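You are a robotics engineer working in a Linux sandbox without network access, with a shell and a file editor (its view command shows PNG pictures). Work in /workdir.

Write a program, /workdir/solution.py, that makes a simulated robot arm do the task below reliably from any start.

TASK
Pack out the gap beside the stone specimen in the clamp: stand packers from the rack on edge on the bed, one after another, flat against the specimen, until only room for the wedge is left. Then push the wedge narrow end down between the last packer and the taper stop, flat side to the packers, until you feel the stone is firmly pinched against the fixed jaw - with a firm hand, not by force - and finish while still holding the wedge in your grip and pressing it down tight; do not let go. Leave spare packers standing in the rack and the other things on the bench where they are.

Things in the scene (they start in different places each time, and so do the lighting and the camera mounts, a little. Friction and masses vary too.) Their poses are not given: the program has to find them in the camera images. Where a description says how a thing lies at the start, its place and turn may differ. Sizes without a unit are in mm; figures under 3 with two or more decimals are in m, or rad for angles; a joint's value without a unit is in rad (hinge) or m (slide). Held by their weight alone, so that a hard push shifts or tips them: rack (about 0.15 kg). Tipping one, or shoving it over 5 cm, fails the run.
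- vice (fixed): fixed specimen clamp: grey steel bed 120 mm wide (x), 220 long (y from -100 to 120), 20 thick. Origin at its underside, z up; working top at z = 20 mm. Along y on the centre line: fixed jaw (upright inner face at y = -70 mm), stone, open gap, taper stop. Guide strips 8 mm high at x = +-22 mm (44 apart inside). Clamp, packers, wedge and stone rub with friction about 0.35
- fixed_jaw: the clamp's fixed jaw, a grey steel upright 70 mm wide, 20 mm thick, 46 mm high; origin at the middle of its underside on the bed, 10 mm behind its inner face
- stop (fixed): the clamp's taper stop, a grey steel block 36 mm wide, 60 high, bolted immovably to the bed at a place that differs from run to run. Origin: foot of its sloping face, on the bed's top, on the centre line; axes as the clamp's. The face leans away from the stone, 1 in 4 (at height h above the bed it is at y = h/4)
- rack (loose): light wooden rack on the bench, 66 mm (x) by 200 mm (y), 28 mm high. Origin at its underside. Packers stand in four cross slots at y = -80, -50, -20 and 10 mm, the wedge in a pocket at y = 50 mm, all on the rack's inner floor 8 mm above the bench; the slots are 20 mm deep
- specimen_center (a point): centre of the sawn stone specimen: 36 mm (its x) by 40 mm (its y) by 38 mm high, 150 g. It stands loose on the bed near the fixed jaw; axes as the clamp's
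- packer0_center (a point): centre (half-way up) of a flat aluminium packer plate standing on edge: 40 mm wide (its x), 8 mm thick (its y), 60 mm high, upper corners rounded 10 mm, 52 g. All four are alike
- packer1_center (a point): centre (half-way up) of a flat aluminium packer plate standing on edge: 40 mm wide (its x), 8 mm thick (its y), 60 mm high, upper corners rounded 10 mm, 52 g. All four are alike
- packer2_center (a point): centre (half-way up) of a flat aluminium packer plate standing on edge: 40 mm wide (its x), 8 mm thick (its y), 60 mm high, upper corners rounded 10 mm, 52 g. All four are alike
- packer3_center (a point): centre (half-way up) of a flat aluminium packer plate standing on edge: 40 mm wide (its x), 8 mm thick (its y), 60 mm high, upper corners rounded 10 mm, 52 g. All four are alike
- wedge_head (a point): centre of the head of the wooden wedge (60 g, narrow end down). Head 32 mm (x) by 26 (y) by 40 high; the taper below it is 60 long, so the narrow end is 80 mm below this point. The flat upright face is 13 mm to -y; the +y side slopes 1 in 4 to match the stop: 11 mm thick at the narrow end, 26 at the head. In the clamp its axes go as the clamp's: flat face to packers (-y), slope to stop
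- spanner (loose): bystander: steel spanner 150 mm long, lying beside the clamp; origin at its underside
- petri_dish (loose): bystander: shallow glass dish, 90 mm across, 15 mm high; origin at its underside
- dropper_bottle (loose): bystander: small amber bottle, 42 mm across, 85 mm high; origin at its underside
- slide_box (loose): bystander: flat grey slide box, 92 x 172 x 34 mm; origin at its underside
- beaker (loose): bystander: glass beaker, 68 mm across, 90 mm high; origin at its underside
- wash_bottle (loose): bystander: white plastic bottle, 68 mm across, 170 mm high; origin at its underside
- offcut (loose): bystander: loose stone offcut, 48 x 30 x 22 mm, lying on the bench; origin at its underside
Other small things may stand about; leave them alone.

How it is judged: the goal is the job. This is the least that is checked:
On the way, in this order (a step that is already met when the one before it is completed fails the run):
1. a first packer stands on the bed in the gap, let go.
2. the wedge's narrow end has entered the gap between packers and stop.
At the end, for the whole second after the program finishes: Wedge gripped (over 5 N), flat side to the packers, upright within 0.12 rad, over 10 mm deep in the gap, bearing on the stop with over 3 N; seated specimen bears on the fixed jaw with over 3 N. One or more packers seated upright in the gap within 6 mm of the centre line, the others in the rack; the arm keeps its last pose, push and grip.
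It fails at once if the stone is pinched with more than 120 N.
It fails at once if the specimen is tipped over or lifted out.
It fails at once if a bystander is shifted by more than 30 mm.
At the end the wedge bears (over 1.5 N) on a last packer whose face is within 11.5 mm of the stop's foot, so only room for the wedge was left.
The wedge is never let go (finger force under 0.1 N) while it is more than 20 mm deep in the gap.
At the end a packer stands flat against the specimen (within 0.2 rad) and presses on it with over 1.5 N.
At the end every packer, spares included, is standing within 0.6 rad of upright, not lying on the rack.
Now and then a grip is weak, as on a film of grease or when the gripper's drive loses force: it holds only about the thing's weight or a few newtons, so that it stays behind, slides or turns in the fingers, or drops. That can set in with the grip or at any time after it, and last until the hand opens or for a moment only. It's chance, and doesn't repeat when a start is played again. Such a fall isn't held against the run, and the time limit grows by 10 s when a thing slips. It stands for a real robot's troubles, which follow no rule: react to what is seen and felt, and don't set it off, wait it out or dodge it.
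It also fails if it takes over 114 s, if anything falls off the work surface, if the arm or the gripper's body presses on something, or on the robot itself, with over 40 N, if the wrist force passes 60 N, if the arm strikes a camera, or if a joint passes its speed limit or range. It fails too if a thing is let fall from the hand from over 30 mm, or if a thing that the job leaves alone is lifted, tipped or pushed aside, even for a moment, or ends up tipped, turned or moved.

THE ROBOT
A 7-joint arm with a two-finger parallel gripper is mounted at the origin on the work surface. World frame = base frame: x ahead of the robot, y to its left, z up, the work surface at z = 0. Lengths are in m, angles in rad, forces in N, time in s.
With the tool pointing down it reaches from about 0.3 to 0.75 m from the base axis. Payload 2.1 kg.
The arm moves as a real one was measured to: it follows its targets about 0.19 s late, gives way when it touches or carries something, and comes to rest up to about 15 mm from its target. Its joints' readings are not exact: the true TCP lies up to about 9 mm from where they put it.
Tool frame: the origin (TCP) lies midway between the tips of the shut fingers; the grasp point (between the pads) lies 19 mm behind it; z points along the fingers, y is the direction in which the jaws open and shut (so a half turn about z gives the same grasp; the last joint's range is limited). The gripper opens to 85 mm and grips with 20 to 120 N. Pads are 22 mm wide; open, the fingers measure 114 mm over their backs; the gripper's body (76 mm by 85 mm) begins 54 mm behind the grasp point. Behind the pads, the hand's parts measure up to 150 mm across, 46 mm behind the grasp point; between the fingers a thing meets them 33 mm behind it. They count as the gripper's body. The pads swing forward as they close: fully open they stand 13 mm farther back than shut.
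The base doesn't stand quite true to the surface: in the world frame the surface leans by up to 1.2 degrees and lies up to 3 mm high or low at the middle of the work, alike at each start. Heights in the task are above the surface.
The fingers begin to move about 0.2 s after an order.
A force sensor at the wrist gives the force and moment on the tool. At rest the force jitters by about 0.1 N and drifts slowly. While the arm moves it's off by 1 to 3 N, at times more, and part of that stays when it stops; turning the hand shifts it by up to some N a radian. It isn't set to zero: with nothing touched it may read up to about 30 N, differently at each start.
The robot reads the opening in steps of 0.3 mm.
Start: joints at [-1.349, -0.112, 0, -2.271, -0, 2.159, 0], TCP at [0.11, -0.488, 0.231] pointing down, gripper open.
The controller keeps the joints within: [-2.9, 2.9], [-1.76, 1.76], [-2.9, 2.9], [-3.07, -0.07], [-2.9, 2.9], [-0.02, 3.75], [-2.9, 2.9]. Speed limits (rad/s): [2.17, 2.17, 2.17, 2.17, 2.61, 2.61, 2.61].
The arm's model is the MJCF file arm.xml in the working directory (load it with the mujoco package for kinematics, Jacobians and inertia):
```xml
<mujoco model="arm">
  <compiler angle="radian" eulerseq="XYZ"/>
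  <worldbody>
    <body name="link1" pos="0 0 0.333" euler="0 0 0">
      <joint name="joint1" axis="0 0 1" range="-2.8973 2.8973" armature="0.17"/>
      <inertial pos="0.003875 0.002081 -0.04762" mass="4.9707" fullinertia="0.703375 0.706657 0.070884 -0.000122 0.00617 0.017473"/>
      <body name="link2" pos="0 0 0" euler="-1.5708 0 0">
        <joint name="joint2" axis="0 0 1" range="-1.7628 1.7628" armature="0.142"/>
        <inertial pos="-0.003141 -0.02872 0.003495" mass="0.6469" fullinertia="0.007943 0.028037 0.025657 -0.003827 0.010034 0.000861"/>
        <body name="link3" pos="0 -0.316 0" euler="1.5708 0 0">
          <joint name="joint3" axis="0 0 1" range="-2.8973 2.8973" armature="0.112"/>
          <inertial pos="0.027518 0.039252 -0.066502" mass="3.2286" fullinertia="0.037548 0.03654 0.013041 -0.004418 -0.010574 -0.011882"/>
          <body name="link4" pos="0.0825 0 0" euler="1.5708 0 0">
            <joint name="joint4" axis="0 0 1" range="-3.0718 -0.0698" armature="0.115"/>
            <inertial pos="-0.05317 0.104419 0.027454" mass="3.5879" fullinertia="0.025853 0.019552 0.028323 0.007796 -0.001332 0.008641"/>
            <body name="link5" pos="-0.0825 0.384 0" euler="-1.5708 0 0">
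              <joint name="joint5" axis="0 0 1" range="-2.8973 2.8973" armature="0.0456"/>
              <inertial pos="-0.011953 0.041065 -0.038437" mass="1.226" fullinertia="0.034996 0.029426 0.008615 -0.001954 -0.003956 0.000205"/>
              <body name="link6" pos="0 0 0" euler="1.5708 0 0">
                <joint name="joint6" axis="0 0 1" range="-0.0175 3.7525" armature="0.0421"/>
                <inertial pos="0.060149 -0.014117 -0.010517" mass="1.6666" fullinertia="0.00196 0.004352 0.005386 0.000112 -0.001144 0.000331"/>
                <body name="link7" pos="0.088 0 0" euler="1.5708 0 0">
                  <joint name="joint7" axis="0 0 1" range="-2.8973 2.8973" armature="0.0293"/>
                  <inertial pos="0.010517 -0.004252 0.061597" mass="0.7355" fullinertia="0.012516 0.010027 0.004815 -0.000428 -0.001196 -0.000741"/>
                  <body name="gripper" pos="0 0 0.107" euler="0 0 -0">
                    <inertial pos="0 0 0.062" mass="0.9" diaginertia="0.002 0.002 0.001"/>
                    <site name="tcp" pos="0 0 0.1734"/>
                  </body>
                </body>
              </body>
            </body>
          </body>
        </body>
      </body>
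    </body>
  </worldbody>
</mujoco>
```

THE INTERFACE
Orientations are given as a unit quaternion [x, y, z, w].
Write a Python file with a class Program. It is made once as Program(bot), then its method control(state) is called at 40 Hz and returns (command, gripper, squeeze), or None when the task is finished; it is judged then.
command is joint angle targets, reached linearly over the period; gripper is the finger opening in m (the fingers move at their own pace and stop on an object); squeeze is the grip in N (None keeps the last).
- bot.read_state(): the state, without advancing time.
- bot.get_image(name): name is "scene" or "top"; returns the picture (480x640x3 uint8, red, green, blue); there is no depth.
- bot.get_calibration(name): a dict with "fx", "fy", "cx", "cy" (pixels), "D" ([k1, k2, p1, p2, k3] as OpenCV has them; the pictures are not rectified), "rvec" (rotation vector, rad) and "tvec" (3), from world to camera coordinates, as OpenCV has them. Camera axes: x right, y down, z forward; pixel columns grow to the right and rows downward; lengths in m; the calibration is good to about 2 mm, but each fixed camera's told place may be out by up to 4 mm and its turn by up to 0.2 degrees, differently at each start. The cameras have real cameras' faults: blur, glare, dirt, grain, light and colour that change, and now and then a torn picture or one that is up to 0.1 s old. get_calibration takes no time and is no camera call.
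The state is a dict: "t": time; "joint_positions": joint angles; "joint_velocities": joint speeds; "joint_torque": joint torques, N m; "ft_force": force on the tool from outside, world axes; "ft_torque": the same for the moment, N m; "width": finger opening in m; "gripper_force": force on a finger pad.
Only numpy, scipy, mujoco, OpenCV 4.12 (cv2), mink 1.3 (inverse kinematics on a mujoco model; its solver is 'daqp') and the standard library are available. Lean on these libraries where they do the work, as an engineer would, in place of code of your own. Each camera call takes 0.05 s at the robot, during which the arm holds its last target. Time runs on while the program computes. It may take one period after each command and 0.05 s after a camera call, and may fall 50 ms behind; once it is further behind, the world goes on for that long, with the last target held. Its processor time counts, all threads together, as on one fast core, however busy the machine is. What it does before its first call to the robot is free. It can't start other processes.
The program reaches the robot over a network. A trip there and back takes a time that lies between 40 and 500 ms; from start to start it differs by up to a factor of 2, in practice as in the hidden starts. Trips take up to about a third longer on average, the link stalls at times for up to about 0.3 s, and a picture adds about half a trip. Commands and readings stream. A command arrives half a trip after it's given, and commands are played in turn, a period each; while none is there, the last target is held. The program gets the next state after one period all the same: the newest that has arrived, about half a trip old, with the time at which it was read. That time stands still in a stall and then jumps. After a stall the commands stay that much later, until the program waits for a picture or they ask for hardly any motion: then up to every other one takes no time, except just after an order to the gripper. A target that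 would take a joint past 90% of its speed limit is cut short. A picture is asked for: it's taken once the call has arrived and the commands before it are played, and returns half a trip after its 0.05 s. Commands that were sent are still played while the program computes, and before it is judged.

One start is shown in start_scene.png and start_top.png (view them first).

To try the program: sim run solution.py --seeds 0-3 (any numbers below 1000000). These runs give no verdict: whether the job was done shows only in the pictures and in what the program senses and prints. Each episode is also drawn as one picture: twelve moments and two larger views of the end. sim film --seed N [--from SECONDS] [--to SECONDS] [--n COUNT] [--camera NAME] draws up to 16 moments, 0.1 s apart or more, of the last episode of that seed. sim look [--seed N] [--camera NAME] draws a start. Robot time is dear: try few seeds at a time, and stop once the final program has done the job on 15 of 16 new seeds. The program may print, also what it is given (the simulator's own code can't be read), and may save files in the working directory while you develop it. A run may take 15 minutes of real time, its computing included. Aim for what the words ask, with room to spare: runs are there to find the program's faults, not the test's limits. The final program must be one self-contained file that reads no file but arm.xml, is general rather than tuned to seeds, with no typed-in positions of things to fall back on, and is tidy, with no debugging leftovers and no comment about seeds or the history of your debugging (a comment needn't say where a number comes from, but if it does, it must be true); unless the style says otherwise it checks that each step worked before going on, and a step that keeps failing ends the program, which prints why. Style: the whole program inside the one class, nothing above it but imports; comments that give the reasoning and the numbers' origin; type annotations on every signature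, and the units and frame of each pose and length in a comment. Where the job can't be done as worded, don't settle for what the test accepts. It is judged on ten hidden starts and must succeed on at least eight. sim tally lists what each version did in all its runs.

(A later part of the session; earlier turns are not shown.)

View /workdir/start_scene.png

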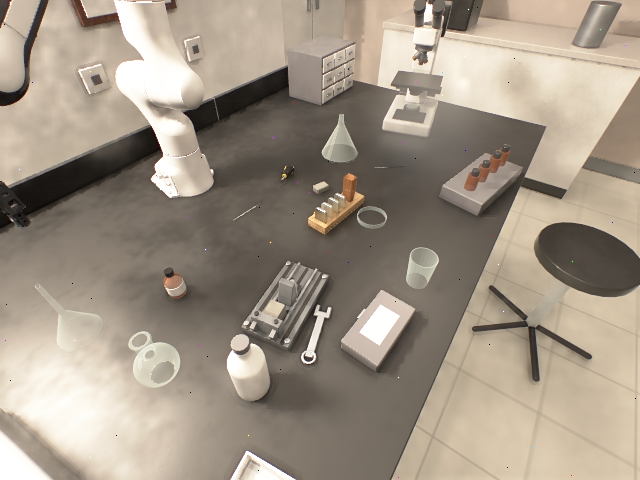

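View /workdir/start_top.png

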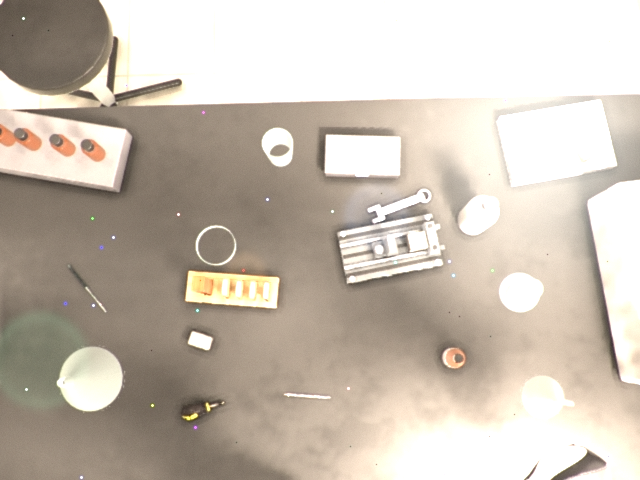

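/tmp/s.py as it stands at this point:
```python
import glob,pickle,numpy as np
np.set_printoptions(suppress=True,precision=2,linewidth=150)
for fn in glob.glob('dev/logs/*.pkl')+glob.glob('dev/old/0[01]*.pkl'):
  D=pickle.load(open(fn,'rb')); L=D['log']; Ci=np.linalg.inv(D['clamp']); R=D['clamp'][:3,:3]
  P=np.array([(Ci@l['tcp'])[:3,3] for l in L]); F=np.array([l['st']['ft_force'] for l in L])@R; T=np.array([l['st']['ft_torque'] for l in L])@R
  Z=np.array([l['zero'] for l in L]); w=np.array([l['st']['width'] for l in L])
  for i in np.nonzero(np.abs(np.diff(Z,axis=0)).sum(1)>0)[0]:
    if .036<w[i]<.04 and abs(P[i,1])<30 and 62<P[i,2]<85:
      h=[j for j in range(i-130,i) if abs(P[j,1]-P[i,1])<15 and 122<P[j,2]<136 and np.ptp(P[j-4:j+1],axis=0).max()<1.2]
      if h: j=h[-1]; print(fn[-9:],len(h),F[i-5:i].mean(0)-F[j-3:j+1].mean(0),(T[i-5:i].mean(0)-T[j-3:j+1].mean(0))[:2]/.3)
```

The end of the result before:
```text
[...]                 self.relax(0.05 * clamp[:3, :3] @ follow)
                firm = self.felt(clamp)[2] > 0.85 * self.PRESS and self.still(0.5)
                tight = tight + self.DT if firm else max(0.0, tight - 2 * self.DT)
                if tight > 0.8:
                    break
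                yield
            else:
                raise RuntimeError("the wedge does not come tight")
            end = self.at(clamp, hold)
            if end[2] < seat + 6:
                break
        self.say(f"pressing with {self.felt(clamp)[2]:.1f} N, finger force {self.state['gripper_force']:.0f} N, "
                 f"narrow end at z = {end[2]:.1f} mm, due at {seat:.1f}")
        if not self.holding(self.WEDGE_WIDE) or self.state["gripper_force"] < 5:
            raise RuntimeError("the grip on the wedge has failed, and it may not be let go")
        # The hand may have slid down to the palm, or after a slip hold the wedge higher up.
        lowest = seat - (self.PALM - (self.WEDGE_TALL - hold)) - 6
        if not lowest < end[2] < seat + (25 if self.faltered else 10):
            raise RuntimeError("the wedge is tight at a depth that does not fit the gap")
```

```bash
cd /workdir; cat solution.py > probe.py; cat >> probe.py <<'E'

_B=Program
class Program(_B):
    def run(s):
        s.look(); s.choose_hand(); s.opening=60.
        yield from s.travel(s.rack,57,8+70,230); yield from s.settle()
        yield from s.grip(32,20); yield from s.release(34.); yield from s.wait(.5); yield from s.settle(2)
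        r=yield from s.touch(s.rack,[0,0,-1],52,12,3.)
        s.say('TCP above narrow end %s width %.1f gf %.1f F %s'%(None if r is None else (r-[0,57,8]).round(1),s.width(),s.state['gripper_force'],s.felt(s.rack).round(1)))
E
sim run probe.py --seeds 102; rm probe.py
```

```text
seed 102: ran (13.98 s, 2.64 s of it while the program computed)
  peaks (forces smoothed over 0.04 s; joint_speed as a share of its limit): {'wrist_N': 6.67, 'joint_speed': 0.92}
  printed:
       0.0 s  clamp at [ 452.69 -180.67   -0.14], rack at [418.06 144.37   0.03], gap 21.5 mm
      12.4 s  TCP above narrow end [ 0.3 -0.2 40.1] width 34.2 gf 0.3 F [-1.2 -0.1  3.2]
seed 102 drawn, picture: /workdir/pics/film_64_102.png
1 run
```

```bash
cd /workdir && wc -l solution.py && sed -n 1,420p solution.py
```

```bash
cd /workdir && sed -n 420,900p solution.py
```

```text
844 solution.py
import os
from collections import deque
from typing import Any, Callable, Generator, Optional, Sequence

import cv2
import mink
import mujoco
import numpy as np
from scipy.spatial.transform import Rotation


class Program:
    """Packs out the clamp and drives the wedge home.

    The cameras find the clamp and the rack to about 10 mm as the arm sees them. Touching
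    the clamp takes that to under 1 mm, and the first packer gauges the gap.

    Units: lengths in mm, angles in rad, forces in N, times in s; metres appear only where
    the robot, its model and the cameras are addressed. A "frame" is a 4x4 pose (mm) in the
    world; the clamp's and the rack's frames are those of the task's text. The job is a
    generator that yields once per control period.
    """

    Steps = Generator[None, None, Any]
    Face = tuple[np.ndarray, float]  # corners (n x 3, mm, the thing's frame), rough brightness
    Model = Callable[[np.ndarray], list[list[Face]]]  # shape numbers (mm) -> convex parts
    View = tuple[np.ndarray, dict]  # picture and its calibration
    Fit = tuple[np.ndarray, float]  # x mm, y mm, turn (world), shape numbers; share of detail explained

    DT = 0.025  # control period, s
    GOOD_FIT = 0.55  # right fits were seen to explain 0.6 to 0.9 of a picture's detail

    # The arm's servo, fitted to logged torques: a spring and damper in each joint (N m/rad,
    # N m s/rad) plus a Cartesian pair at the flange (N/m, N m/rad; N s/m, N m s/rad).
    JOINT_K = np.array([40.0, 30, 50, 25, 35, 25, 10])
    JOINT_D = np.array([4.0, 6, 5, 5, 3, 2, 1])
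    FLANGE_K = np.array([400.0, 400, 400, 15, 15, 15])
    FLANGE_D = np.array([37.0, 37, 37, 2, 2, 2])
    # Servo torque (N m) that just keeps each joint moving forward / backward, from the same logs.
    SLIDE_UP = np.array([0.58, -0.15, 0.45, 1.47, 1.31, 0.86, 0.42])
    SLIDE_DOWN = np.array([-0.93, -2.33, -0.72, -0.45, -1.06, -0.38, -0.38])

    # The cell's standing errors, measured by touch. They only shorten the search by touch.
    # The bench in the world: z = BENCH_Z + BENCH_SLOPE . (x - 500, y), mm.
    BENCH_Z = 1.9
    BENCH_SLOPE = np.array([-0.013, 0.005])
    # Where the joints' readings put a point less where it is, mm (outward, to the left) at
    # 550 mm from the base's axis, and the change for each mm of reach.
    ARM_ERROR, ARM_ERROR_RATE = np.array([6.7, -4.5]), np.array([0.0, -0.009])

    # From the task's text, mm. Clamp frame:
    BED, STONE_TOP, STOP_TOP, JAW_FACE = 20.0, 58.0, 80.0, -70.0
    STONE_FACE = -30.0  # y of the stone's free face once it lies against the jaw
    TAPER = 0.25
    # Rack frame:
    FLOOR, SLOTS = 8.0, (-80.0, -50.0, -20.0, 10.0)
    WEDGE_FLAT = 44.5  # y of the wedge's flat side, its 11 mm end being centred in the pocket at 50
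    # Things and fingers:
    THICK, PACKER_WIDE, PACKER_TALL = 8.0, 40.0, 60.0
    NARROW_END, WEDGE_WIDE, WEDGE_TALL = 11.0, 32.0, 100.0
    PALM = 52.0  # 19 + 33 mm behind the TCP
    HALF_PAD = 11.0
    HALF_TIP = 10.5  # the same at the very tip, against the slope; set by the depths that wedges seated at

    # Things are held by their side edges, so that no finger comes between them. Their -y face
    # lies this far (mm) from the TCP, which keeps the 22 mm pads clear of what already stands.
    PACKER_BACK, WEDGE_BACK = 12.5, 12.5
    PACKER_HOLD = 27.0  # TCP above its lower edge, mm: 7 clear of the rack, 23 of pad below the rounded corners
    CARRY = 112.0  # lower end of a carried thing above the bench, mm: over the stop and the 90 mm beaker
    LEAST_ROOM = 2.3  # mm left at the stop's foot: 2.3 to 10.3 seats the wedge 35 to 3 mm above the bed
    SQUEEZE = 60.0  # N
    PRESS = 20.0  # N on the wedge; at 1 in 4 and friction 0.35 the pinch is about the same, a sixth of its limit

    # ------------------------------------------------------------------ interface

    def __init__(self, bot: Any) -> None:
        cv2.setNumThreads(1)
        np.set_printoptions(suppress=True)
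        self.bot = bot
        here = os.path.join(os.path.dirname(os.path.abspath(__file__)), "arm.xml")
        self.model = mujoco.MjModel.from_xml_path(here if os.path.exists(here) else "arm.xml")
        self.planned = mink.Configuration(self.model)
        self.sensed = mink.Configuration(self.model)
        self.reach = mink.FrameTask("tcp", "site", position_cost=1.0, orientation_cost=0.3)
        self.elbow = mink.PostureTask(self.model, cost=np.array([0, 0, 0.02, 0, 0, 0, 0]))
        self.elbow.set_target(np.zeros(7))  # joint 3 stays at 0: one posture for each place
        self.state: dict = {}
        self.tcp = np.eye(4)  # sensed tool frame, world, mm
        self.goal = np.eye(4)  # wanted tool frame, world, mm
        self.hand = np.eye(3)  # the tool's axes in the clamp's or the rack's frame
        self.push = np.zeros(3)  # force the tool is to exert, world, N
        self.opening, self.squeeze = 85.0, 20.0  # mm, N
        self.loaded = False  # whether a thing is meant to be in the fingers
        self.faltered = False  # whether the finger force has sagged during this grip
        self.last_held = np.zeros(3)  # the TCP when a thing was last felt in the fingers, clamp frame, mm
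        self.joint_speed = np.zeros(7)
        self.sliding = np.zeros(7)  # share of each joint's friction that is fed forward, -1..1
        self.trim = np.zeros(7)  # learnt joint offset, rad
        self.forces: deque = deque(maxlen=8)  # latest wrist readings, world, N
        self.track: deque = deque(maxlen=8)  # the TCP at those readings, world, mm
        self.zero = np.zeros(3)
        self.clamp, self.rack = np.eye(4), np.eye(4)  # frames, found by look()
        self.stop = 0.0  # y of the stop's foot, clamp frame, mm
        self.placed = 0  # packers standing in the gap
        self.snug = False  # whether stone and packers were felt to lie close against the jaw
        self.rack_felt = False  # whether a packer has confirmed the rack's place
        self.job = self.run()

    def control(self, state: dict) -> Optional[tuple[np.ndarray, float, float]]:
        self.sensed.update(state["joint_positions"])
        self.tcp = self.sensed.get_transform_frame_to_world("tcp", "site").as_matrix()
        self.tcp[:3, 3] *= 1000
        if not self.state:
            self.planned.update(state["joint_positions"])
            self.goal, self.zero = self.tcp.copy(), np.array(state["ft_force"])
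        if state["t"] != self.state.get("t"):  # a stalled link repeats its last reading
            self.forces.append(np.array(state["ft_force"]))
            self.track.append(self.tcp[:3, 3].copy())
        self.state = state
        if self.loaded:
            self.faltered |= state["gripper_force"] < 0.75 * self.squeeze
            if state["gripper_force"] > 1 and self.width() > self.WEDGE_WIDE - 3:
                self.last_held = self.at(self.clamp)
        try:
            next(self.job)
        except StopIteration:
            return None
        except RuntimeError as reason:
            self.say(f"giving up: {reason}")
            return None
        return self.servo(), self.opening / 1000, self.squeeze

    def say(self, text: str) -> None:
        print(f"{self.state['t']:6.1f} s  {text}")

    # ------------------------------------------------------------------ arm

    def plan(self) -> None:
        """Brings the planned joint angles to self.goal."""
        self.reach.set_target(mink.SE3.from_rotation_and_translation(
            mink.SO3.from_matrix(self.goal[:3, :3]), self.goal[:3, 3] / 1000))
        for _ in range(2):
            step = mink.solve_ik(self.planned, [self.reach, self.elbow], 1.0, "daqp", 1e-6)
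            self.planned.integrate_inplace(step, 1.0)

    def relax(self, by: np.ndarray) -> None:
        """Gives up spring tension by moving the goal `by` mm (world) without asking for motion."""
        self.goal[:3, 3] += by
        self.plan()
        self.joint_speed[:] = 0

    def servo(self) -> np.ndarray:
        """Joint targets (rad) that put the tool at self.goal while it exerts self.push."""
        before = self.planned.q.copy()
        self.plan()
        q, data = self.planned.q.copy(), self.planned.data
        speed = (q - before) / self.DT
        acceleration = np.clip((speed - self.joint_speed) / self.DT, -6, 6)
        self.joint_speed = speed

        flange, tip, inertial = np.zeros((6, 7)), np.zeros((3, 7)), np.zeros(7)
        mujoco.mj_jacBody(self.model, data, flange[:3], flange[3:], self.model.body("gripper").id)
        mujoco.mj_jacSite(self.model, data, tip, None, self.model.site("tcp").id)
        mujoco.mj_makeM(self.model, data)
        mujoco.mj_mulM(self.model, data, inertial, acceleration)
        stiffness = np.diag(self.JOINT_K) + flange.T @ (self.FLANGE_K[:, None] * flange)
        damping = np.diag(self.JOINT_D) + flange.T @ (self.FLANGE_D[:, None] * flange)

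        # Friction is cancelled in the direction each joint has still to go. Staying just
        # under the true friction keeps this stable however late the readings are.
        togo = np.clip(q - self.sensed.q, -0.004, 0.004) + 0.3 * speed
        self.sliding += 0.5 * (np.clip(togo / 0.0006, -1, 1) - self.sliding)
        friction = (self.SLIDE_UP + self.SLIDE_DOWN
                    + 0.95 * self.sliding * (self.SLIDE_UP - self.SLIDE_DOWN)) / 2
        weight = 0.55 * self.loaded  # N; a packer weighs 0.51, the wedge 0.59
        torque = friction + damping @ speed + inertial + tip.T @ (self.push + [0, 0, weight])
        self.trim *= np.exp(-10 * self.DT * np.abs(speed).max())  # it holds only where it was learnt
        return q + self.trim + np.linalg.solve(stiffness, torque)

    def at(self, frame: np.ndarray, below: float = 0.0) -> np.ndarray:
        """Where the point `below` mm beyond the TCP is sensed to be, in `frame`, mm."""
        return np.linalg.solve(frame, self.tcp @ [0, 0, below, 1])[:3]

    def aim(self, frame: np.ndarray) -> np.ndarray:
        """Where the TCP is wanted, in `frame`, mm."""
        return np.linalg.solve(frame, self.goal[:, 3])[:3]

    def felt(self, frame: np.ndarray) -> np.ndarray:
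        """Force on the tool since the last zeroing, `frame` axes, N."""
        return frame[:3, :3].T @ (np.mean(list(self.forces)[-3:], axis=0) - self.zero)

    def still(self, within: float = 0.3) -> bool:
        """Whether the TCP stayed `within` so many mm during the latest readings (about 0.2 s)."""
        return bool(np.linalg.norm(np.ptp(self.track, axis=0)) < within)

    def wait(self, seconds: float, until: Callable[[], bool] = lambda: False) -> Steps:
        """Holds for at most `seconds`; returns whether `until` came true."""
        for _ in range(round(seconds / self.DT)):
            if until():
                return True
            yield
        return until()

    def move(self, frame: np.ndarray, *points: Sequence[float], pace: float = 1.0) -> Steps:
        """Takes the TCP through `points` (mm in `frame`) on minimum-jerk legs with rounded corners."""
        start, facing = self.goal[:3, 3].copy(), Rotation.from_matrix(self.goal[:3, :3])
        turn = (Rotation.from_matrix(frame[:3, :3] @ self.hand) * facing.inv()).as_rotvec()
        legs = np.diff([start] + [(frame @ [*point, 1])[:3] for point in points], axis=0)
        lengths = np.linalg.norm(legs, axis=1)
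        spans = np.maximum(0.075 * np.sqrt(lengths), 0.2) / pace  # peaks at about 1 m/s^2
        overlaps = 0.4 * np.minimum(spans[1:], spans[:-1])
        starts = np.r_[0, np.cumsum(spans[:-1] - overlaps)]
        for t in np.arange(self.DT, starts[-1] + spans[-1] + self.DT, self.DT):
            if np.linalg.norm(self.felt(frame)) > 25:  # free motion and turning read up to about 10 N
                self.relax(self.tcp[:3, 3] - self.goal[:3, 3])
                yield
                raise RuntimeError("the hand ran into something")
            u = np.clip((t - starts) / spans, 0, 1)
            done = u ** 3 * (10 - 15 * u + 6 * u * u)
            self.goal[:3, 3] = start + done @ legs
            self.goal[:3, :3] = (Rotation.from_rotvec(turn * done[np.argmax(lengths)]) * facing).as_matrix()
            yield

    def settle(self, within: float = 0.8) -> Steps:
        """In free air: waits until the TCP rests `within` mm of its goal, then zeroes the force."""
        for _ in range(round(2.0 / self.DT)):
            error = np.linalg.norm(self.goal[:3, 3] - self.tcp[:3, 3])
            if error < within and self.still():
                break
            if error < 4 and self.still(0.6):  # learn what the friction model missed
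                self.trim = np.clip(self.trim + 2 * self.DT * (self.planned.q - self.sensed.q), -0.01, 0.01)
            yield
        self.zero = np.mean(list(self.forces)[-5:], axis=0)

    def touch(self, frame: np.ndarray, way: Sequence[float], limit: float, speed: float,
              firm: float, keep: float = 0.0, below: float = 0.0) -> Steps:
        """Moves the goal along `way` (`frame` axes) at `speed` mm/s, `limit` mm at most, until
        something halts the hand with `firm` N; then goes on pushing with `keep` N. The arm's
        spring needs about 2 mm of that travel for each newton. Returns where the point `below` mm
        beyond the TCP halted (mm in `frame`), or None if nothing was felt."""
        way = np.array(way) / np.linalg.norm(way)
        along, gone, pace, late = frame[:3, :3] @ way, 0.0, 0.0, 0.0
        while True:
            halted = abs((self.track[-1] - self.track[-5]) @ along) < 0.3 * speed * 4 * self.DT
            resistance = -self.felt(frame) @ way
            if gone > 1 and resistance > firm and (halted or resistance > firm + 4):
                break
            if gone < limit:
                pace = min(speed, pace + 150 * self.DT)
                gone += pace * self.DT
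                self.goal[:3, 3] += pace * self.DT * along
            elif (late := late + self.DT) > 0.8:  # by now the readings have caught up
                return None
            yield
        found = self.at(frame, below)
        self.relax((self.tcp[:3, 3] - self.goal[:3, 3]) @ along * along)
        self.push += keep * along
        yield
        return found

    def width(self) -> float:
        """Size of what is between the fingers, mm. The reading was seen to sink 0.03 mm a newton."""
        return self.state["width"] * 1000 + 0.03 * self.state["gripper_force"]

    def holding(self, size: float) -> bool:
        """Whether something about `size` mm wide is between the fingers."""
        return abs(self.width() - size) < 3

    def release(self, opening: float = 60.0) -> Steps:
        """Stops pushing and opens to `opening` mm."""
        self.push[:], self.opening, self.loaded = 0, opening, False
        if not (yield from self.wait(2.5, lambda: abs(self.width() - opening) < 3)):
            raise RuntimeError("the fingers do not open")

    def grip(self, size: float, squeeze: float) -> Steps:
        """Closes with `squeeze` N; returns whether something `size` mm wide was there."""
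        self.opening, self.squeeze, self.faltered = 0.0, squeeze, False
        yield from self.wait(1.8, lambda: self.width() < size - 5 or (
            self.holding(size) and self.state["gripper_force"] > 0.8 * squeeze))
        return self.holding(size)

    # ------------------------------------------------------------------ seeing

    @staticmethod
    def outline(x0: float, x1: float, y0: float, y1: float, z: float) -> np.ndarray:
        """A level rectangle (mm, the thing's frame), anticlockwise from above."""
        return np.array([[x0, y0, z], [x1, y0, z], [x1, y1, z], [x0, y1, z]], float)

    @staticmethod
    def spot(x: float, y: float, z: float, radius: float) -> np.ndarray:
        """A level disc (mm, the thing's frame), as an octagon."""
        angle = np.arange(8) * np.pi / 4
        return np.c_[x + radius * np.cos(angle), y + radius * np.sin(angle), np.full(8, z)]

    @staticmethod
    def solid(low: np.ndarray, high: np.ndarray, tone: float) -> list[Face]:
        """Sides and top of the solid between two outlines (mm, the thing's frame)."""
        return [(np.array([low[i - 1], low[i], high[i], high[i - 1]]), 0.7 * tone) for i in range(4)] + [(high, tone)]

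    def block(self, x0: float, x1: float, y0: float, y1: float, z0: float, z1: float, tone: float) -> list[Face]:
        """An upright box (mm, the thing's frame)."""
        return self.solid(self.outline(x0, x1, y0, y1, z0), self.outline(x0, x1, y0, y1, z1), tone)

    def clamp_model(self, shape: np.ndarray) -> list[list[Face]]:
        """The clamp, for shape = (y of the stop's foot, x and y of the stone), mm, clamp frame.
        Grooves, bolts, ribs and the stop's back, not in the task's text, were fitted to pictures."""
        stop, x, y = shape
        bed = self.block(-60, 60, -100, 120, 0, 20, 0.5)
        bed += [(self.outline(groove - 4, groove + 4, -100, 120, 20), 0.2) for groove in (-43, 0, 43)]
        bed += [(self.spot(bx, by, 25, 5.5), 1.0) for bx in (-51.5, 51.5) for by in (-87.5, 107.5)]
        bed += self.block(-28, -22, -70, 119, 20, 28, 0.7) + self.block(22, 28, -70, 119, 20, 28, 0.7)
        return [bed,
                self.block(-17, 17, stop + 20, stop + 56, 20, 35, 0.4) + [(self.spot(0, stop + 46, 51, 9), 0.8)],
                self.solid(self.outline(-18, 18, stop + 2, stop + 30, 28),
                           self.outline(-18, 18, stop + 15, stop + 29, 80), 0.5),
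                self.block(x - 18, x + 18, y - 20, y + 20, 28, 58, 0.9),
                self.block(-35, 35, -90, -70, 20, 66, 0.5) + [(self.spot(bx, -80, 66, 6), 0.3) for bx in (-24.5, 24.5)],
                self.block(-29, -19, -105, -90, 20, 48, 0.5) + self.block(19, 29, -105, -90, 20, 48, 0.5)]

    def rack_model(self, shape: np.ndarray) -> list[list[Face]]:
        """The filled rack, for shape = (y of the wedge's flat side at its foot and at its top), mm,
        rack frame: the wedge leans a little in its pocket."""
        foot, top = shape

        def section(z: float, thickness: float) -> np.ndarray:
            flat = foot + (top - foot) * (z - self.FLOOR) / self.WEDGE_TALL
            return self.outline(-16, 16, flat, flat + thickness, z)

        parts = [self.block(-33, 33, -100, 100, 0, 28, 1.0),
                 self.solid(section(28, 16), section(68, 26), 0.9)[:4] + self.solid(section(68, 26), section(108, 26), 0.9)]
        for y in self.SLOTS:
            parts.append(self.block(-20, 20, y - 4, y + 4, 28, 61, 1.1)[:4] + self.solid(
                self.outline(-20, 20, y - 4, y + 4, 61), self.outline(-13, 13, y - 4, y + 4, 68), 1.1))
        return parts

    def bench_frame(self, place: Sequence[float]) -> np.ndarray:
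        """The frame of a thing that stands on the bench at place = (x mm, y mm, turn), world."""
        slope = self.BENCH_SLOPE
        frame = np.eye(4)
        frame[:3, :3] = cv2.Rodrigues(np.array([slope[1], -slope[0], 0.0]))[0] @ cv2.Rodrigues(
            np.array([0.0, 0.0, place[2]]))[0]
        frame[:3, 3] = place[0], place[1], self.BENCH_Z + slope @ [place[0] - 500, place[1]]
        return frame

    @staticmethod
    def project(camera: dict, frame: np.ndarray, points: np.ndarray) -> np.ndarray:
        """Pixels of `points` (n x 3, mm in `frame`)."""
        matrix = np.array([[camera["fx"], 0, camera["cx"]], [0, camera["fy"], camera["cy"]], [0, 0, 1]])
        world = (points @ frame[:3, :3].T + frame[:3, 3]) / 1000
        return cv2.projectPoints(world, camera["rvec"], camera["tvec"], matrix, camera["D"])[0][:, 0]

    @staticmethod
    def eye(camera: dict, frame: np.ndarray) -> np.ndarray:
        """The camera's place, mm in `frame`."""
        return np.linalg.solve(frame, [*(-1000 * cv2.Rodrigues(camera["rvec"])[0].T @ camera["tvec"]), 1])[:3]

    @staticmethod
    def far_first(parts: list[list[Face]], eye: np.ndarray) -> list[int]:
        """Painting order as seen from `eye` (mm, the thing's frame): the base, then far to near."""
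        return [0] + sorted(range(1, len(parts)), key=lambda i: -np.linalg.norm(parts[i][-1][0].mean(0)[:2] - eye[:2]))

    @staticmethod
    def paint(faces: list[Face], pixels: np.ndarray, size: Sequence[int]) -> np.ndarray:
        """Picture (rows, columns = `size`) of face numbers, 0 for the bench, at 4 x 4 samples a pixel."""
        labels = np.zeros((4 * size[0], 4 * size[1]), np.uint8)
        corners = np.round((pixels * 4 + 1.5) * 16).astype(np.int32)
        ends = np.cumsum([len(face) for face, _ in faces])
        for number, polygon in enumerate(np.split(corners, ends[:-1]), 1):
            if cv2.contourArea(polygon, True) < 0:  # turned towards the camera
                cv2.fillConvexPoly(labels, polygon, number, 8, 4)
        return labels

    @staticmethod
    def detail(picture: np.ndarray, blur: float) -> np.ndarray:
        """Band-pass: drops grain finer than `blur` pixels, and broad glare and shadow."""
        return cv2.GaussianBlur(picture, (0, 0), blur) - cv2.GaussianBlur(picture, (0, 0), 4)

    def photograph(self, name: str, count: int) -> View:
        """Mean of `count` pictures, against grain, with stuck pixels removed."""
        picture = np.mean([self.bot.get_image(name) for _ in range(count)], axis=0, dtype=np.float32)
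        median = cv2.medianBlur(picture, 3)
        stuck = np.abs(picture - median).max(axis=2) > 60
        picture[stuck] = median[stuck]
        return picture, self.bot.get_calibration(name)

    def search(self, view: View, parts: list[list[Face]]) -> list[np.ndarray]:
        """Likeliest places (x mm, y mm, turn; world) of a thing, by template matching at every
        turn on a 4 mm map of the bench ahead of the arm."""
        picture, camera = view
        cell, level, half = 4.0, 25.0, 36  # mm; map height, mm; template half-size, cells
        xs, ys = np.arange(160, 900, cell), np.arange(-560, 560, cell)
        middle = self.bench_frame([xs.mean(), ys.mean(), 0])
        coarse = np.stack(np.meshgrid(xs[2::5] - xs.mean(), ys[2::5] - ys.mean(), [level]), -1)[:, :, 0]
        pixels = self.project(camera, middle, coarse.reshape(-1, 3)).reshape(*coarse.shape[:2], 2)
        pixels = cv2.resize(pixels.astype(np.float32), (len(xs), len(ys)))
        plan = cv2.remap(cv2.GaussianBlur(picture, (0, 0), 0.6), pixels, None, cv2.INTER_LINEAR,
                         borderMode=cv2.BORDER_REPLICATE)
        plan = self.detail(plan[..., 0], 0.5)
        energy = cv2.GaussianBlur(plan * plan, (0, 0), 8)
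        plan /= np.sqrt(energy + energy.mean())  # evens out the contrast
        found = []
        for turn in np.arange(-np.pi, np.pi, np.pi / 30):
            frame = self.bench_frame([xs.mean(), ys.mean(), turn])
            eye = self.eye(camera, frame)
            faces = [face for i in self.far_first(parts, eye) for face in parts[i]]
            points = np.vstack([face for face, _ in faces])
            flat = (points[:, :2] - np.outer(points[:, 2] - level, eye[:2] / eye[2])) @ frame[:2, :2].T
            labels = self.paint(faces, flat * [1, -1] / cell + half, (2 * half + 1,) * 2)[::-1]
            tones = np.array([0.3] + [tone for _, tone in faces], np.float32)
            template = self.detail(cv2.resize(tones[labels], None, fx=0.25, fy=0.25, interpolation=cv2.INTER_AREA), 0.7)
            match = cv2.matchTemplate(plan, template / np.linalg.norm(template), cv2.TM_CCORR)
            _, score, _, (column, row) = cv2.minMaxLoc(match)
            found.append((score, np.array([xs[column + half], ys[row + half], turn])))
        # Both things look much the same turned end for end, so the best of each way round goes on.
        best = max(found, key=lambda item: item[0])[1]
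        flipped = max((item for item in found if np.cos(item[1][2] - best[2]) < -0.9), key=lambda item: item[0])[1]
        return [best, flipped]

    def fit(self, view: View, model: Model, guess: np.ndarray, rounds: int, roam: int = 0,
            free: Optional[Sequence[int]] = None) -> Fit:
```

```text
            free: Optional[Sequence[int]] = None) -> Fit:
        """Fits guess = (x mm, y mm, turn in the world, then the model's shape) by painting the
        model and comparing. Every face's colour is solved for, so the lighting does not matter.
        Whole-pixel shifts up to `roam` are tried first; `free` lists the numbers that may change.
        Returns the numbers and the share of the picture's detail that they explain."""
        picture, camera = view
        numbers = np.array(guess, float)
        free = list(range(len(numbers)) if free is None else free)
        nudges = np.diag([0.7, 0.7, 0.008] + [0.7] * (len(numbers) - 3))[free]  # a third of a pixel
        order = self.far_first(model(numbers[3:]), self.eye(camera, self.bench_frame(numbers)))

        def drawing(values: np.ndarray) -> tuple[list[Program.Face], np.ndarray]:
            parts = model(values[3:])
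            shown = [face for i in order for face in parts[i]]
            return shown, self.project(camera, self.bench_frame(values), np.vstack([face for face, _ in shown]))

        faces, pixels = drawing(numbers)
        corner = pixels.min(0).astype(int) - 7 - roam
        end = pixels.max(0).astype(int) + 8 + roam
        if (corner < 0).any() or (end > picture.shape[1::-1]).any():
            return numbers, 0.0
        seen = self.detail(picture[corner[1]:end[1], corner[0]:end[0]], 0.5)
        rows, columns = size = seen.shape[:2]
        kinds = len(faces) + 1
        owner = np.arange(4 * rows)[:, None] // 4 * columns + np.arange(4 * columns) // 4

        def coverage(values: np.ndarray) -> tuple[np.ndarray, np.ndarray, np.ndarray]:
            shown, where = drawing(values)
            counts = np.bincount((owner * kinds + self.paint(shown, where - corner, size)).ravel(),
                                 minlength=rows * columns * kinds).reshape(*size, kinds).astype(np.float32)
            region = cv2.dilate((counts[..., 0] < 16).astype(np.uint8), np.ones((5, 5), np.uint8)) > 0
            shares = self.detail(counts / 16, 0.8)[region]
            return region, shares, np.linalg.solve(shares.T @ shares + 0.02 * np.eye(kinds), shares.T).astype(np.float32)

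        def painted(values: np.ndarray, palette: np.ndarray) -> np.ndarray:
            shown, where = drawing(values)
            fine = palette.take(self.paint(shown, where - corner, size), axis=0)
            return self.detail(cv2.resize(fine, (columns, rows), interpolation=cv2.INTER_AREA), 0.8)

        def explained(actual: np.ndarray) -> float:
            return float(1 - np.sum((actual - basis @ (solver @ actual)) ** 2) / (np.sum(actual ** 2) + 1e-6))

        mask, basis, solver = coverage(numbers)
        if roam:
            v, u = np.nonzero(mask)
            shifts = [(du, dv) for du in range(-roam, roam + 1) for dv in range(-roam, roam + 1)]
            shift = max(shifts, key=lambda s: explained(seen[v + s[1], u + s[0]]))
            axes = self.project(camera, self.bench_frame([*numbers[:2], 0]), np.array([[0, 0, 25.0], [1, 0, 25], [0, 1, 25]]))
            numbers[:2] += np.linalg.solve((axes[1:] - axes[0]).T, shift)
            mask, basis, solver = coverage(numbers)
        for _ in range(rounds):  # Gauss-Newton, with highlights and dirt weighed down
            colours = solver @ seen[mask]
            miss = seen[mask] - basis @ colours
            misfit = np.linalg.norm(miss, axis=1, keepdims=True)
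            weight = 1 / np.sqrt(1 + (misfit / (2 * np.median(misfit) + 1e-3)) ** 2)
            slopes = np.stack([((painted(numbers + nudge, colours) - painted(numbers - nudge, colours))[mask]
                                * weight / 2).ravel() for nudge in nudges], axis=1)
            step = np.linalg.lstsq(slopes, (miss * weight).ravel(), rcond=1e-4)[0]
            numbers += np.clip(1.3 * step, -4, 4) @ nudges
            mask, basis, solver = coverage(numbers)
            if np.abs(step).max() < 0.1:
                break
        return numbers, explained(seen[mask])

    def locate(self, views: list[View], model: Model, shapes: list[list[float]]) -> list[Fit]:
        """A thing's fit in each of the two views, starting from the best of `shapes` (mm). The search
        is made in the first view, and in the second too if glare has spoilt either fit."""
        middling = np.array(shapes[len(shapes) // 2], float)
        pairs = []
        for lead in (0, 1):
            for place in self.search(views[lead], model(middling)):
                place = self.fit(views[lead], model, np.r_[place, middling], 5, 4, range(3))[0][:3]
                start = max((self.fit(views[lead], model, np.r_[place, shape], 0) for shape in shapes), key=lambda f: f[1])
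                first = self.fit(views[lead], model, start[0], 6)
                second = self.fit(views[1 - lead], model, first[0], 5, 5)  # the cameras differ by up to 5 pixels
                pairs.append([second, first] if lead else [first, second])
            best = max(pairs, key=lambda pair: pair[0][1] + pair[1][1])
            if min(best[0][1], best[1][1]) > self.GOOD_FIT:
                break
        return best

    def as_arm_sees(self, numbers: np.ndarray) -> np.ndarray:
        """The frame of a thing seen at numbers = (x mm, y mm, turn, ...), world, as the joints' readings have it."""
        reach = np.hypot(*numbers[:2])
        outward = numbers[:2] / reach
        out, left = self.ARM_ERROR + self.ARM_ERROR_RATE * (reach - 550)
        return self.bench_frame([*(numbers[:2] + out * outward + left * outward[::-1] * [-1, 1]), numbers[2]])

    def look(self) -> None:
        """Sets the clamp's and the rack's frames, and the y of the stop's foot (mm, clamp frame)."""
        for _ in range(3):
            views = [self.photograph("top", 2), self.photograph("scene", 2)]
            things = [self.locate(views, self.clamp_model, [[y, 0, -48] for y in range(-21, 13, 3)]),  # 1 to 4 packers
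                      self.locate(views, self.rack_model, [[self.WEDGE_FLAT, self.WEDGE_FLAT]])]
            qualities = np.array([[quality for _, quality in fits] for fits in things])
            if (qualities.max(axis=1) > self.GOOD_FIT).all():
                break
        else:
            raise RuntimeError("cannot make out the clamp and the rack")
        # Where possible both things take the same mix of cameras, so that a camera's error is
        # common to them and goes when the clamp is touched. The top camera's pixels are the finer.
        good = qualities > 0.85 * self.GOOD_FIT  # hard shadows lower a fit that the other camera bears out
        if good.all(axis=0).any():
            good &= good.all(axis=0)
        clamp, rack = (np.average([numbers for numbers, _ in fits], axis=0, weights=usable * [5, 1])
                       for fits, usable in zip(things, good))
        self.clamp, self.rack, self.stop = self.as_arm_sees(clamp), self.as_arm_sees(rack), clamp[3]
        self.say(f"clamp at {clamp[:3].round(2)}, rack at {rack[:3].round(2)}, gap {self.stop - self.STONE_FACE:.1f} mm")

    # ------------------------------------------------------------------ the job

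    def run(self) -> Steps:
        self.look()
        self.choose_hand()
        yield from self.feel_clamp()
        gap = self.stop - self.STONE_FACE
        needed = int((gap - self.LEAST_ROOM) // self.THICK)
        if not 1 <= needed <= len(self.SLOTS):
            raise RuntimeError(f"a gap of {gap:.1f} mm cannot be packed out")
        self.say(f"gap {gap:.1f} mm by touch: {needed} packer(s)")
        lost = 0
        for slot in self.SLOTS:  # from the end, so that no packer stands on the pads' -y side
            if self.placed < needed and not (yield from self.bring_packer(slot)):
                lost += 1
        if self.placed < needed:
            raise RuntimeError("out of packers")
        yield from self.bring_wedge()
        self.say(f"the stone is pinched, but {lost} packer(s) lie where they fell" if lost else "done: the stone is pinched")

    def choose_hand(self) -> None:
        """Jaws along x of clamp and rack; of the two ways round, one that joint 7 can reach at both."""
        joint7 = np.array([np.pi / 2 + np.arctan2(frame[1, 3], frame[0, 3]) - np.arctan2(frame[1, 0], frame[0, 0])
                           for frame in (self.clamp, self.rack)])
        sign = 1 if np.cos(joint7).min() > np.cos(2.7) else -1
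        self.hand = np.array([[0, -sign, 0], [-sign, 0, 0], [0, 0, -1.0]])

    @staticmethod
    def shift(frame: np.ndarray, by: Sequence[float]) -> None:
        """Moves `frame` by `by` (mm, its own axes)."""
        frame[:3, 3] += frame[:3, :3] @ by

    def slope(self, z: float) -> float:
        """y of the stop's face at height z, both mm in the clamp frame."""
        return self.stop + self.TAPER * (z - self.BED)

    def face(self) -> float:
        """y of the face that the next thing goes against, mm in the clamp frame."""
        return self.STONE_FACE + self.placed * self.THICK

    def lost_in_gap(self) -> bool:
        """Whether the thing that has left the fingers did so over the gap (20 mm either way)."""
        return bool(np.abs(self.last_held[:2] - [0, self.face() + 20]).max() < 20)

    def travel(self, frame: np.ndarray, y: float, z: float, height: float) -> Steps:
        """Straight up to `height`, across, and down to (0, y, z): the TCP, mm in `frame`."""
        here = self.aim(frame)
        height = max(height, here[2], z)
        yield from self.move(frame, [here[0], here[1], height], [0, y, height], [0, y, z])

    def feel_clamp(self) -> Steps:
        """Finds the clamp as the arm sees it, with the bare fingers: z on the stone's top, the stop's
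        place on its slope, x on its sides, y on the jaw. The first two allow for 12 mm of error."""
        clamp, seen = self.clamp, self.clamp[:3, 3].copy()
        self.opening = 10.0
        yield from self.travel(clamp, -42, self.STONE_TOP + 14, 230)  # at the start's height, over the bottles
        yield from self.settle(2.0)
        top = yield from self.touch(clamp, [0, 0, -1], 32, 16, 2.5)
        if top is None:
            raise RuntimeError("no stone where it was seen")
        self.shift(clamp, [0, 0, top[2] - self.STONE_TOP])

        level = self.STONE_TOP + 6
        yield from self.move(clamp, [0, -42, level], [0, self.slope(level) - self.HALF_TIP - 14, level])
        yield from self.settle(1.5)
        stop = yield from self.touch(clamp, [0, 1, 0], 32, 16, 2.0)
        if stop is None:
            raise RuntimeError("no stop where it was seen")
        self.shift(clamp, [0, stop[1] + self.HALF_TIP - self.slope(stop[2]), 0])

        level = self.STONE_TOP - 8
        yield from self.move(clamp, [0, self.aim(clamp)[1] - 4, self.STONE_TOP + 6])
        yield from self.release(70.0)
        yield from self.move(clamp, [0, self.stop + 18, self.STONE_TOP + 2], [0, self.stop + 20, level])
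        yield from self.settle(2.0)
        if not (yield from self.grip(36.0, 25.0)):  # closing on the stop draws the soft arm to its middle
            raise RuntimeError("the fingers did not find the stop's sides")
        yield from self.wait(1.0, self.still)
        self.relax(clamp[:3, 0] * self.at(clamp, -12)[0])
        yield from self.wait(0.6)
        self.shift(clamp, [self.at(clamp, -12)[0], 0, 0])

        # Opened to 54 mm the fingers pass the 36 mm stone and meet the 70 mm jaw squarely.
        yield from self.release(54.0)
        yield from self.move(clamp, [0, self.aim(clamp)[1], level], [0, self.JAW_FACE + self.HALF_PAD + 8, level], pace=0.8)
        yield from self.settle(1.5)
        jaw = yield from self.touch(clamp, [0, -1, 0], 22, 12, 2.0)
        if jaw is None:
            raise RuntimeError("no jaw where it was seen")
        miss = jaw[1] - self.HALF_PAD - self.JAW_FACE
        self.shift(clamp, [0, miss, 0])
        self.stop -= miss  # the stop stays where it was felt
        self.opening = 60.0
        yield from self.move(clamp, self.aim(clamp) + [0, 5, 0])

        error = clamp[:3, 3] - seen  # mostly the cameras' doing, so the rack is out by as much
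        self.rack[:3, 3] += error
        self.say(f"clamp felt {error.round(1)} mm from where it was seen")

    def take(self, frame: np.ndarray, y: float, z: float, size: float, proof: float) -> Steps:
        """Grips the thing `size` mm wide that stands at the open hand, with the TCP at (0, y, z) mm in
        `frame`, and proves the grip by leaning on it with `proof` N while the thing still stands.
        Returns the TCP's true offset from that point (mm), or None if nothing is there."""
        for _ in range(4):
            yield from self.settle()
            if not (yield from self.grip(size, self.SQUEEZE)):
                yield from self.release()
                return None
            self.loaded = True
            held = self.at(frame)
            for share in np.linspace(0.1, 1, 10):
                self.push = -share * proof * frame[:3, 2]
                yield
            yield from self.wait(0.8, lambda: self.faltered or (self.felt(frame)[2] > 0.7 * proof and self.still()))
            self.push[:] = 0
            sunk = held[2] - self.at(frame)[2]
            if sunk < 2 and not self.faltered:
                return self.at(frame) - [0, y, z]
            self.say(f"weak grip (slid {sunk:.1f} mm, finger force {self.state['gripper_force']:.0f} N): gripping again")
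            yield from self.release()
        raise RuntimeError("the grip stays weak")

    def fetch(self, y: float, hold: float, size: float, tall: float, proof: float) -> Steps:
        """Takes a thing (`size` mm wide, `tall` mm high) from the rack, with the TCP at y (mm, rack
        frame) and `hold` mm above its lower end, and draws it out. Returns what take() does."""
        rack, z = self.rack, self.FLOOR + hold
        yield from self.travel(rack, y, z, max(self.CARRY, self.FLOOR + tall + 25))
        for _ in range(3):
            offset = yield from self.take(rack, y, z, size, proof)
            if offset is None:
                return None
            # The slots are 20 mm deep: 13 mm up the grip bears the weight, yet a slip costs nothing.
            yield from self.move(rack, [0, y, z + 13], pace=0.8)
            yield from self.wait(1.0, lambda: self.at(rack)[2] > z + 11)
            if self.holding(size) and not self.faltered:
                yield from self.move(rack, [0, y, z + 25])
                return offset
            self.say("the grip gave way on lifting: gripping again")
            yield from self.touch(rack, [0, 0, -1], 13, 25, 2.5)
            yield from self.release()
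            yield from self.move(rack, [0, y, z])
        raise RuntimeError("the grip keeps giving way")

    def bring_packer(self, slot: float) -> Steps:
        """Moves the packer in the slot at y = `slot` (mm, rack frame) into the gap; returns False if it is lost."""
        clamp, hold, back = self.clamp, self.PACKER_HOLD, self.PACKER_BACK
        y = self.face() + back
        for _ in range(3):
            offset = yield from self.fetch(slot - self.THICK / 2 + back, hold, self.PACKER_WIDE, self.PACKER_TALL, 8.0)
            if offset is None:
                self.say(f"no packer in the slot at y = {slot:.0f} mm")
                return False
            yield from self.travel(clamp, y + 8, self.STOP_TOP + 18 + hold, self.CARRY + hold)
            yield from self.settle(3.0)
            if self.holding(self.PACKER_WIDE) or self.lost_in_gap():
                break
            self.say("the packer has left the fingers: trying its slot again")
            yield from self.release()
        else:
            raise RuntimeError("the packer keeps staying behind")

        for _ in range(4):
            standing = self.holding(self.PACKER_WIDE) and (yield from self.stand_packer(offset))
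            yield from self.release()
            if standing:
                self.placed += 1
                return True
            self.say("the packer is not seated: gripping it again where it is")
            offset = None
            yield from self.move(clamp, [0, y, self.BED + hold], pace=0.6)
            if (yield from self.take(clamp, y, self.BED + hold, self.PACKER_WIDE, 4.0)) is None:
                raise RuntimeError("the packer has fallen out of reach")
        raise RuntimeError("the packer does not stand flat")

    def stand_packer(self, offset: Optional[np.ndarray]) -> Steps:
        """Lays the held packer against the stack and slides it down to the bed; returns whether it
        stands. `offset` is the hand's miss when it took the packer (mm, rack frame; None if elsewhere)."""
        clamp, hold = self.clamp, self.PACKER_HOLD
        y, level = self.face() + self.PACKER_BACK, self.BED + 20  # a push below the stone's top cannot tip the stack
        # How far its y in the fingers may be out, mm: too far from the stack, and too near.
        far, near = (2.0, 2.0) if self.rack_felt or offset is None else (6.0, 3.5)
        # It goes down near the stop unless the stack is known to be snug: the stone starts loose.
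        clear = min(3.5 if self.snug else 11.0, self.slope(level) - self.face() - self.THICK - 2)
        yield from self.move(clamp, [0, y + clear, level + hold], pace=0.8)
        yield from self.wait(1.0, lambda: abs(self.at(clamp, hold)[2] - level) < 3 and self.still())
        flat = None
        if not self.faltered:  # in a weak grip a touch would only turn it
            # 1.5 N is about twice what slides the stone (0.5 N) and two packers (0.35 N) to the jaw.
            flat = yield from self.touch(clamp, [0, -1, 0], clear + far + 3, 10, 1.5, 1.5, hold)
        if flat is None:
            yield from self.move(clamp, [0, y + 0.5, level + hold])

        bed = yield from self.touch(clamp, [0, 0, -1], 20 + 8, 16, 2.5, 1.0, hold)
        if bed is not None and 6.5 < bed[2] - self.BED < 9.5:  # on a guide strip? Feel for the way between.
            for x in (4.0, -4.0, 0.0):
                yield from self.move(clamp, [x, *self.aim(clamp)[1:]], pace=0.5)
                if (yield from self.wait(0.5, lambda: self.at(clamp, hold)[2] < bed[2] - 1)):
                    break
            yield from self.touch(clamp, [0, 0, -1], 16, 16, 3.5)
        if self.at(clamp)[1] > y + near:
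            # The foot has met the stack but the top has not. Let go so, it would fall on the stop:
            # square it up, in the lightest grip so that it can turn.
            self.say("the packer hangs askew: squaring it up")
            self.loaded, self.squeeze, flat = False, 20.0, None
            yield from self.touch(clamp, [0, -1, 0], self.at(clamp)[1] - y + 20, 12, 9.0)
            yield from self.wait(0.4)
        yield from self.wait(0.2)

        miss = self.at(clamp, hold) - [0, y, self.BED]
        if not self.holding(self.PACKER_WIDE):
            return False
        self.snug = flat is not None and bed is not None and not self.faltered
        if self.snug and not self.rack_felt and offset is not None:
            # Where the packer sat in the fingers tells where the rack truly is.
            self.shift(self.rack, [0, offset[1] - miss[1], offset[2] - miss[2] if abs(miss[2]) < 3 else 0])
            self.rack_felt = True
        if miss[1] > near or miss[2] > 3:
            return False
        # After a slip it may lean a little on the stack; the next thing pushes its foot in.
        self.say(f"packer {self.placed + 1} stands{'' if self.snug else ' after a slip'}, "
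                 f"{miss.round(1)} mm from the expected place")
        return True

    def bring_wedge(self) -> Steps:
        """Takes the wedge, enters it and presses it home."""
        clamp, back = self.clamp, self.WEDGE_BACK
        seat = self.BED + (self.NARROW_END - (self.stop - self.face())) / self.TAPER  # z of the narrow end when tight
        # Held deep, so that the palm soon backs it up should it slide, but with the fingertips
        # still 4 mm above the stop and the packers when it is home.
        hold = max(self.WEDGE_TALL - self.PALM + 5, self.STOP_TOP + 4 - seat)
        mouth = (self.face() + self.slope(self.STOP_TOP) - self.NARROW_END) / 2 + back  # y of the TCP for mid-gap
        for _ in range(3):
            offset = yield from self.fetch(self.WEDGE_FLAT + back, hold, self.WEDGE_WIDE, self.WEDGE_TALL, 10.0)
            if offset is None:
                raise RuntimeError("the wedge is not in its pocket")
            yield from self.travel(clamp, mouth, self.STOP_TOP + 14 + hold, self.CARRY + hold)
            yield from self.settle(1.5)
            entered = self.holding(self.WEDGE_WIDE) and (yield from self.enter_wedge(mouth, hold))
            # Once deep it may not be let go, so a failing drive has to be caught before.
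            if entered and self.state["gripper_force"] > 7:
                yield from self.ride_stop(hold, seat)
            elif self.holding(self.WEDGE_WIDE):
                self.say("the wedge does not enter in a sound grip: taking it afresh from its pocket")
                yield from self.travel(self.rack, self.WEDGE_FLAT + back + offset[1], self.FLOOR + hold + 40, self.CARRY + hold)
                yield from self.settle()
                yield from self.touch(self.rack, [0, 0, -1], 46, 20, 2.5)
                yield from self.release()
                continue
            if self.holding(self.WEDGE_WIDE):
                break
            yield from self.release()
            if self.lost_in_gap():
                self.say("the wedge has dropped into the gap: gripping it there")
                yield from self.move(clamp, [0, self.face() + back, seat + hold + 3], pace=0.5)
                if (yield from self.take(clamp, self.face() + back, seat + hold + 3, self.WEDGE_WIDE, 0.0)) is None:
                    raise RuntimeError("the wedge has fallen out of reach")
                break
            self.say("the wedge has left the fingers: trying its pocket again")
        else:
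            raise RuntimeError("the wedge cannot be brought into the gap")
        yield from self.press_wedge(hold, seat)

    def enter_wedge(self, y: float, hold: float) -> Steps:
        """Lowers the narrow end 13 mm into the gap, with the TCP at about y (mm, clamp frame) and
        `hold` mm above that end. Returns whether it went in."""
        clamp, inside = self.clamp, self.STOP_TOP - 13 + hold
        for aside in (0.0, 3.5, -3.5, 7.0):  # the mouth leaves 3 to 7 mm either side
            if aside:
                self.say("the wedge is blocked at the mouth: trying beside it")
                height = self.at(clamp)[2] + 5
                yield from self.move(clamp, [0, self.aim(clamp)[1], height], [0, y + aside, height])
                yield from self.settle(1.5)
            if (yield from self.touch(clamp, [0, 0, -1], self.aim(clamp)[2] - inside, 25, 2.5)) is None:
                return True
        return False

    def ride_stop(self, hold: float, seat: float) -> Steps:
        """Slides the wedge down the stop until it bites: leaning on the packers above the stone's top
        would tip them. The TCP is `hold` mm above the narrow end, due at z = `seat` (mm, clamp frame)."""
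        clamp = self.clamp
        z = self.aim(clamp)[2] - hold
        riding = self.slope(z) - self.NARROW_END + self.WEDGE_BACK
        if self.faltered or (yield from self.touch(clamp, [0, 1, 0], riding - self.aim(clamp)[1] + 5, 9, 1.3, 0.8)) is None:
            yield from self.move(clamp, [0, riding, z + hold])
        yield from self.touch(clamp, [0, -self.TAPER, -1], z - seat + 14, 20, 4.0)

    def press_wedge(self, hold: float, seat: float) -> Steps:
        """Presses until the wedge bears PRESS newtons and sinks no farther, and leaves the push on.
        The TCP is `hold` mm above the narrow end, due at z = `seat` (mm, clamp frame)."""
        clamp, effort = self.clamp, 4.0  # N
        for squeeze in (self.SQUEEZE, 20.0):  # if it stops high it may sit askew, and a light grip lets it turn
            self.squeeze, tight = squeeze, 0.0  # N, s
            for _ in range(round(7 / self.DT)):
                # The joints' friction takes some newtons of the effort, so the wrist's reading sets it.
                effort = min(effort + self.DT * min(1.2 * (self.PRESS - self.felt(clamp)[2]), 12), 1.5 * self.PRESS)
                self.push = -effort * clamp[:3, 2]
                follow = (self.at(clamp) - self.aim(clamp)) * [0, 1, 1]  # so that the push alone sets the force
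                self.relax(0.05 * clamp[:3, :3] @ follow)
                firm = self.felt(clamp)[2] > 0.85 * self.PRESS and self.still(0.5)
                tight = tight + self.DT if firm else max(0.0, tight - 2 * self.DT)
                if tight > 0.8:
                    break
                yield
            else:
                raise RuntimeError("the wedge does not come tight")
            end = self.at(clamp, hold)
            if end[2] < seat + 6:
                break
        self.say(f"pressing with {self.felt(clamp)[2]:.1f} N, finger force {self.state['gripper_force']:.0f} N, "
                 f"narrow end at z = {end[2]:.1f} mm, due at {seat:.1f}")
        if not self.holding(self.WEDGE_WIDE) or self.state["gripper_force"] < 5:
            raise RuntimeError("the grip on the wedge has failed, and it may not be let go")
        # The hand may have slid down to the palm, or after a slip hold the wedge higher up.
        lowest = seat - (self.PALM - (self.WEDGE_TALL - hold)) - 6
        if not lowest < end[2] < seat + (25 if self.faltered else 10):
            raise RuntimeError("the wedge is tight at a depth that does not fit the gap")
```

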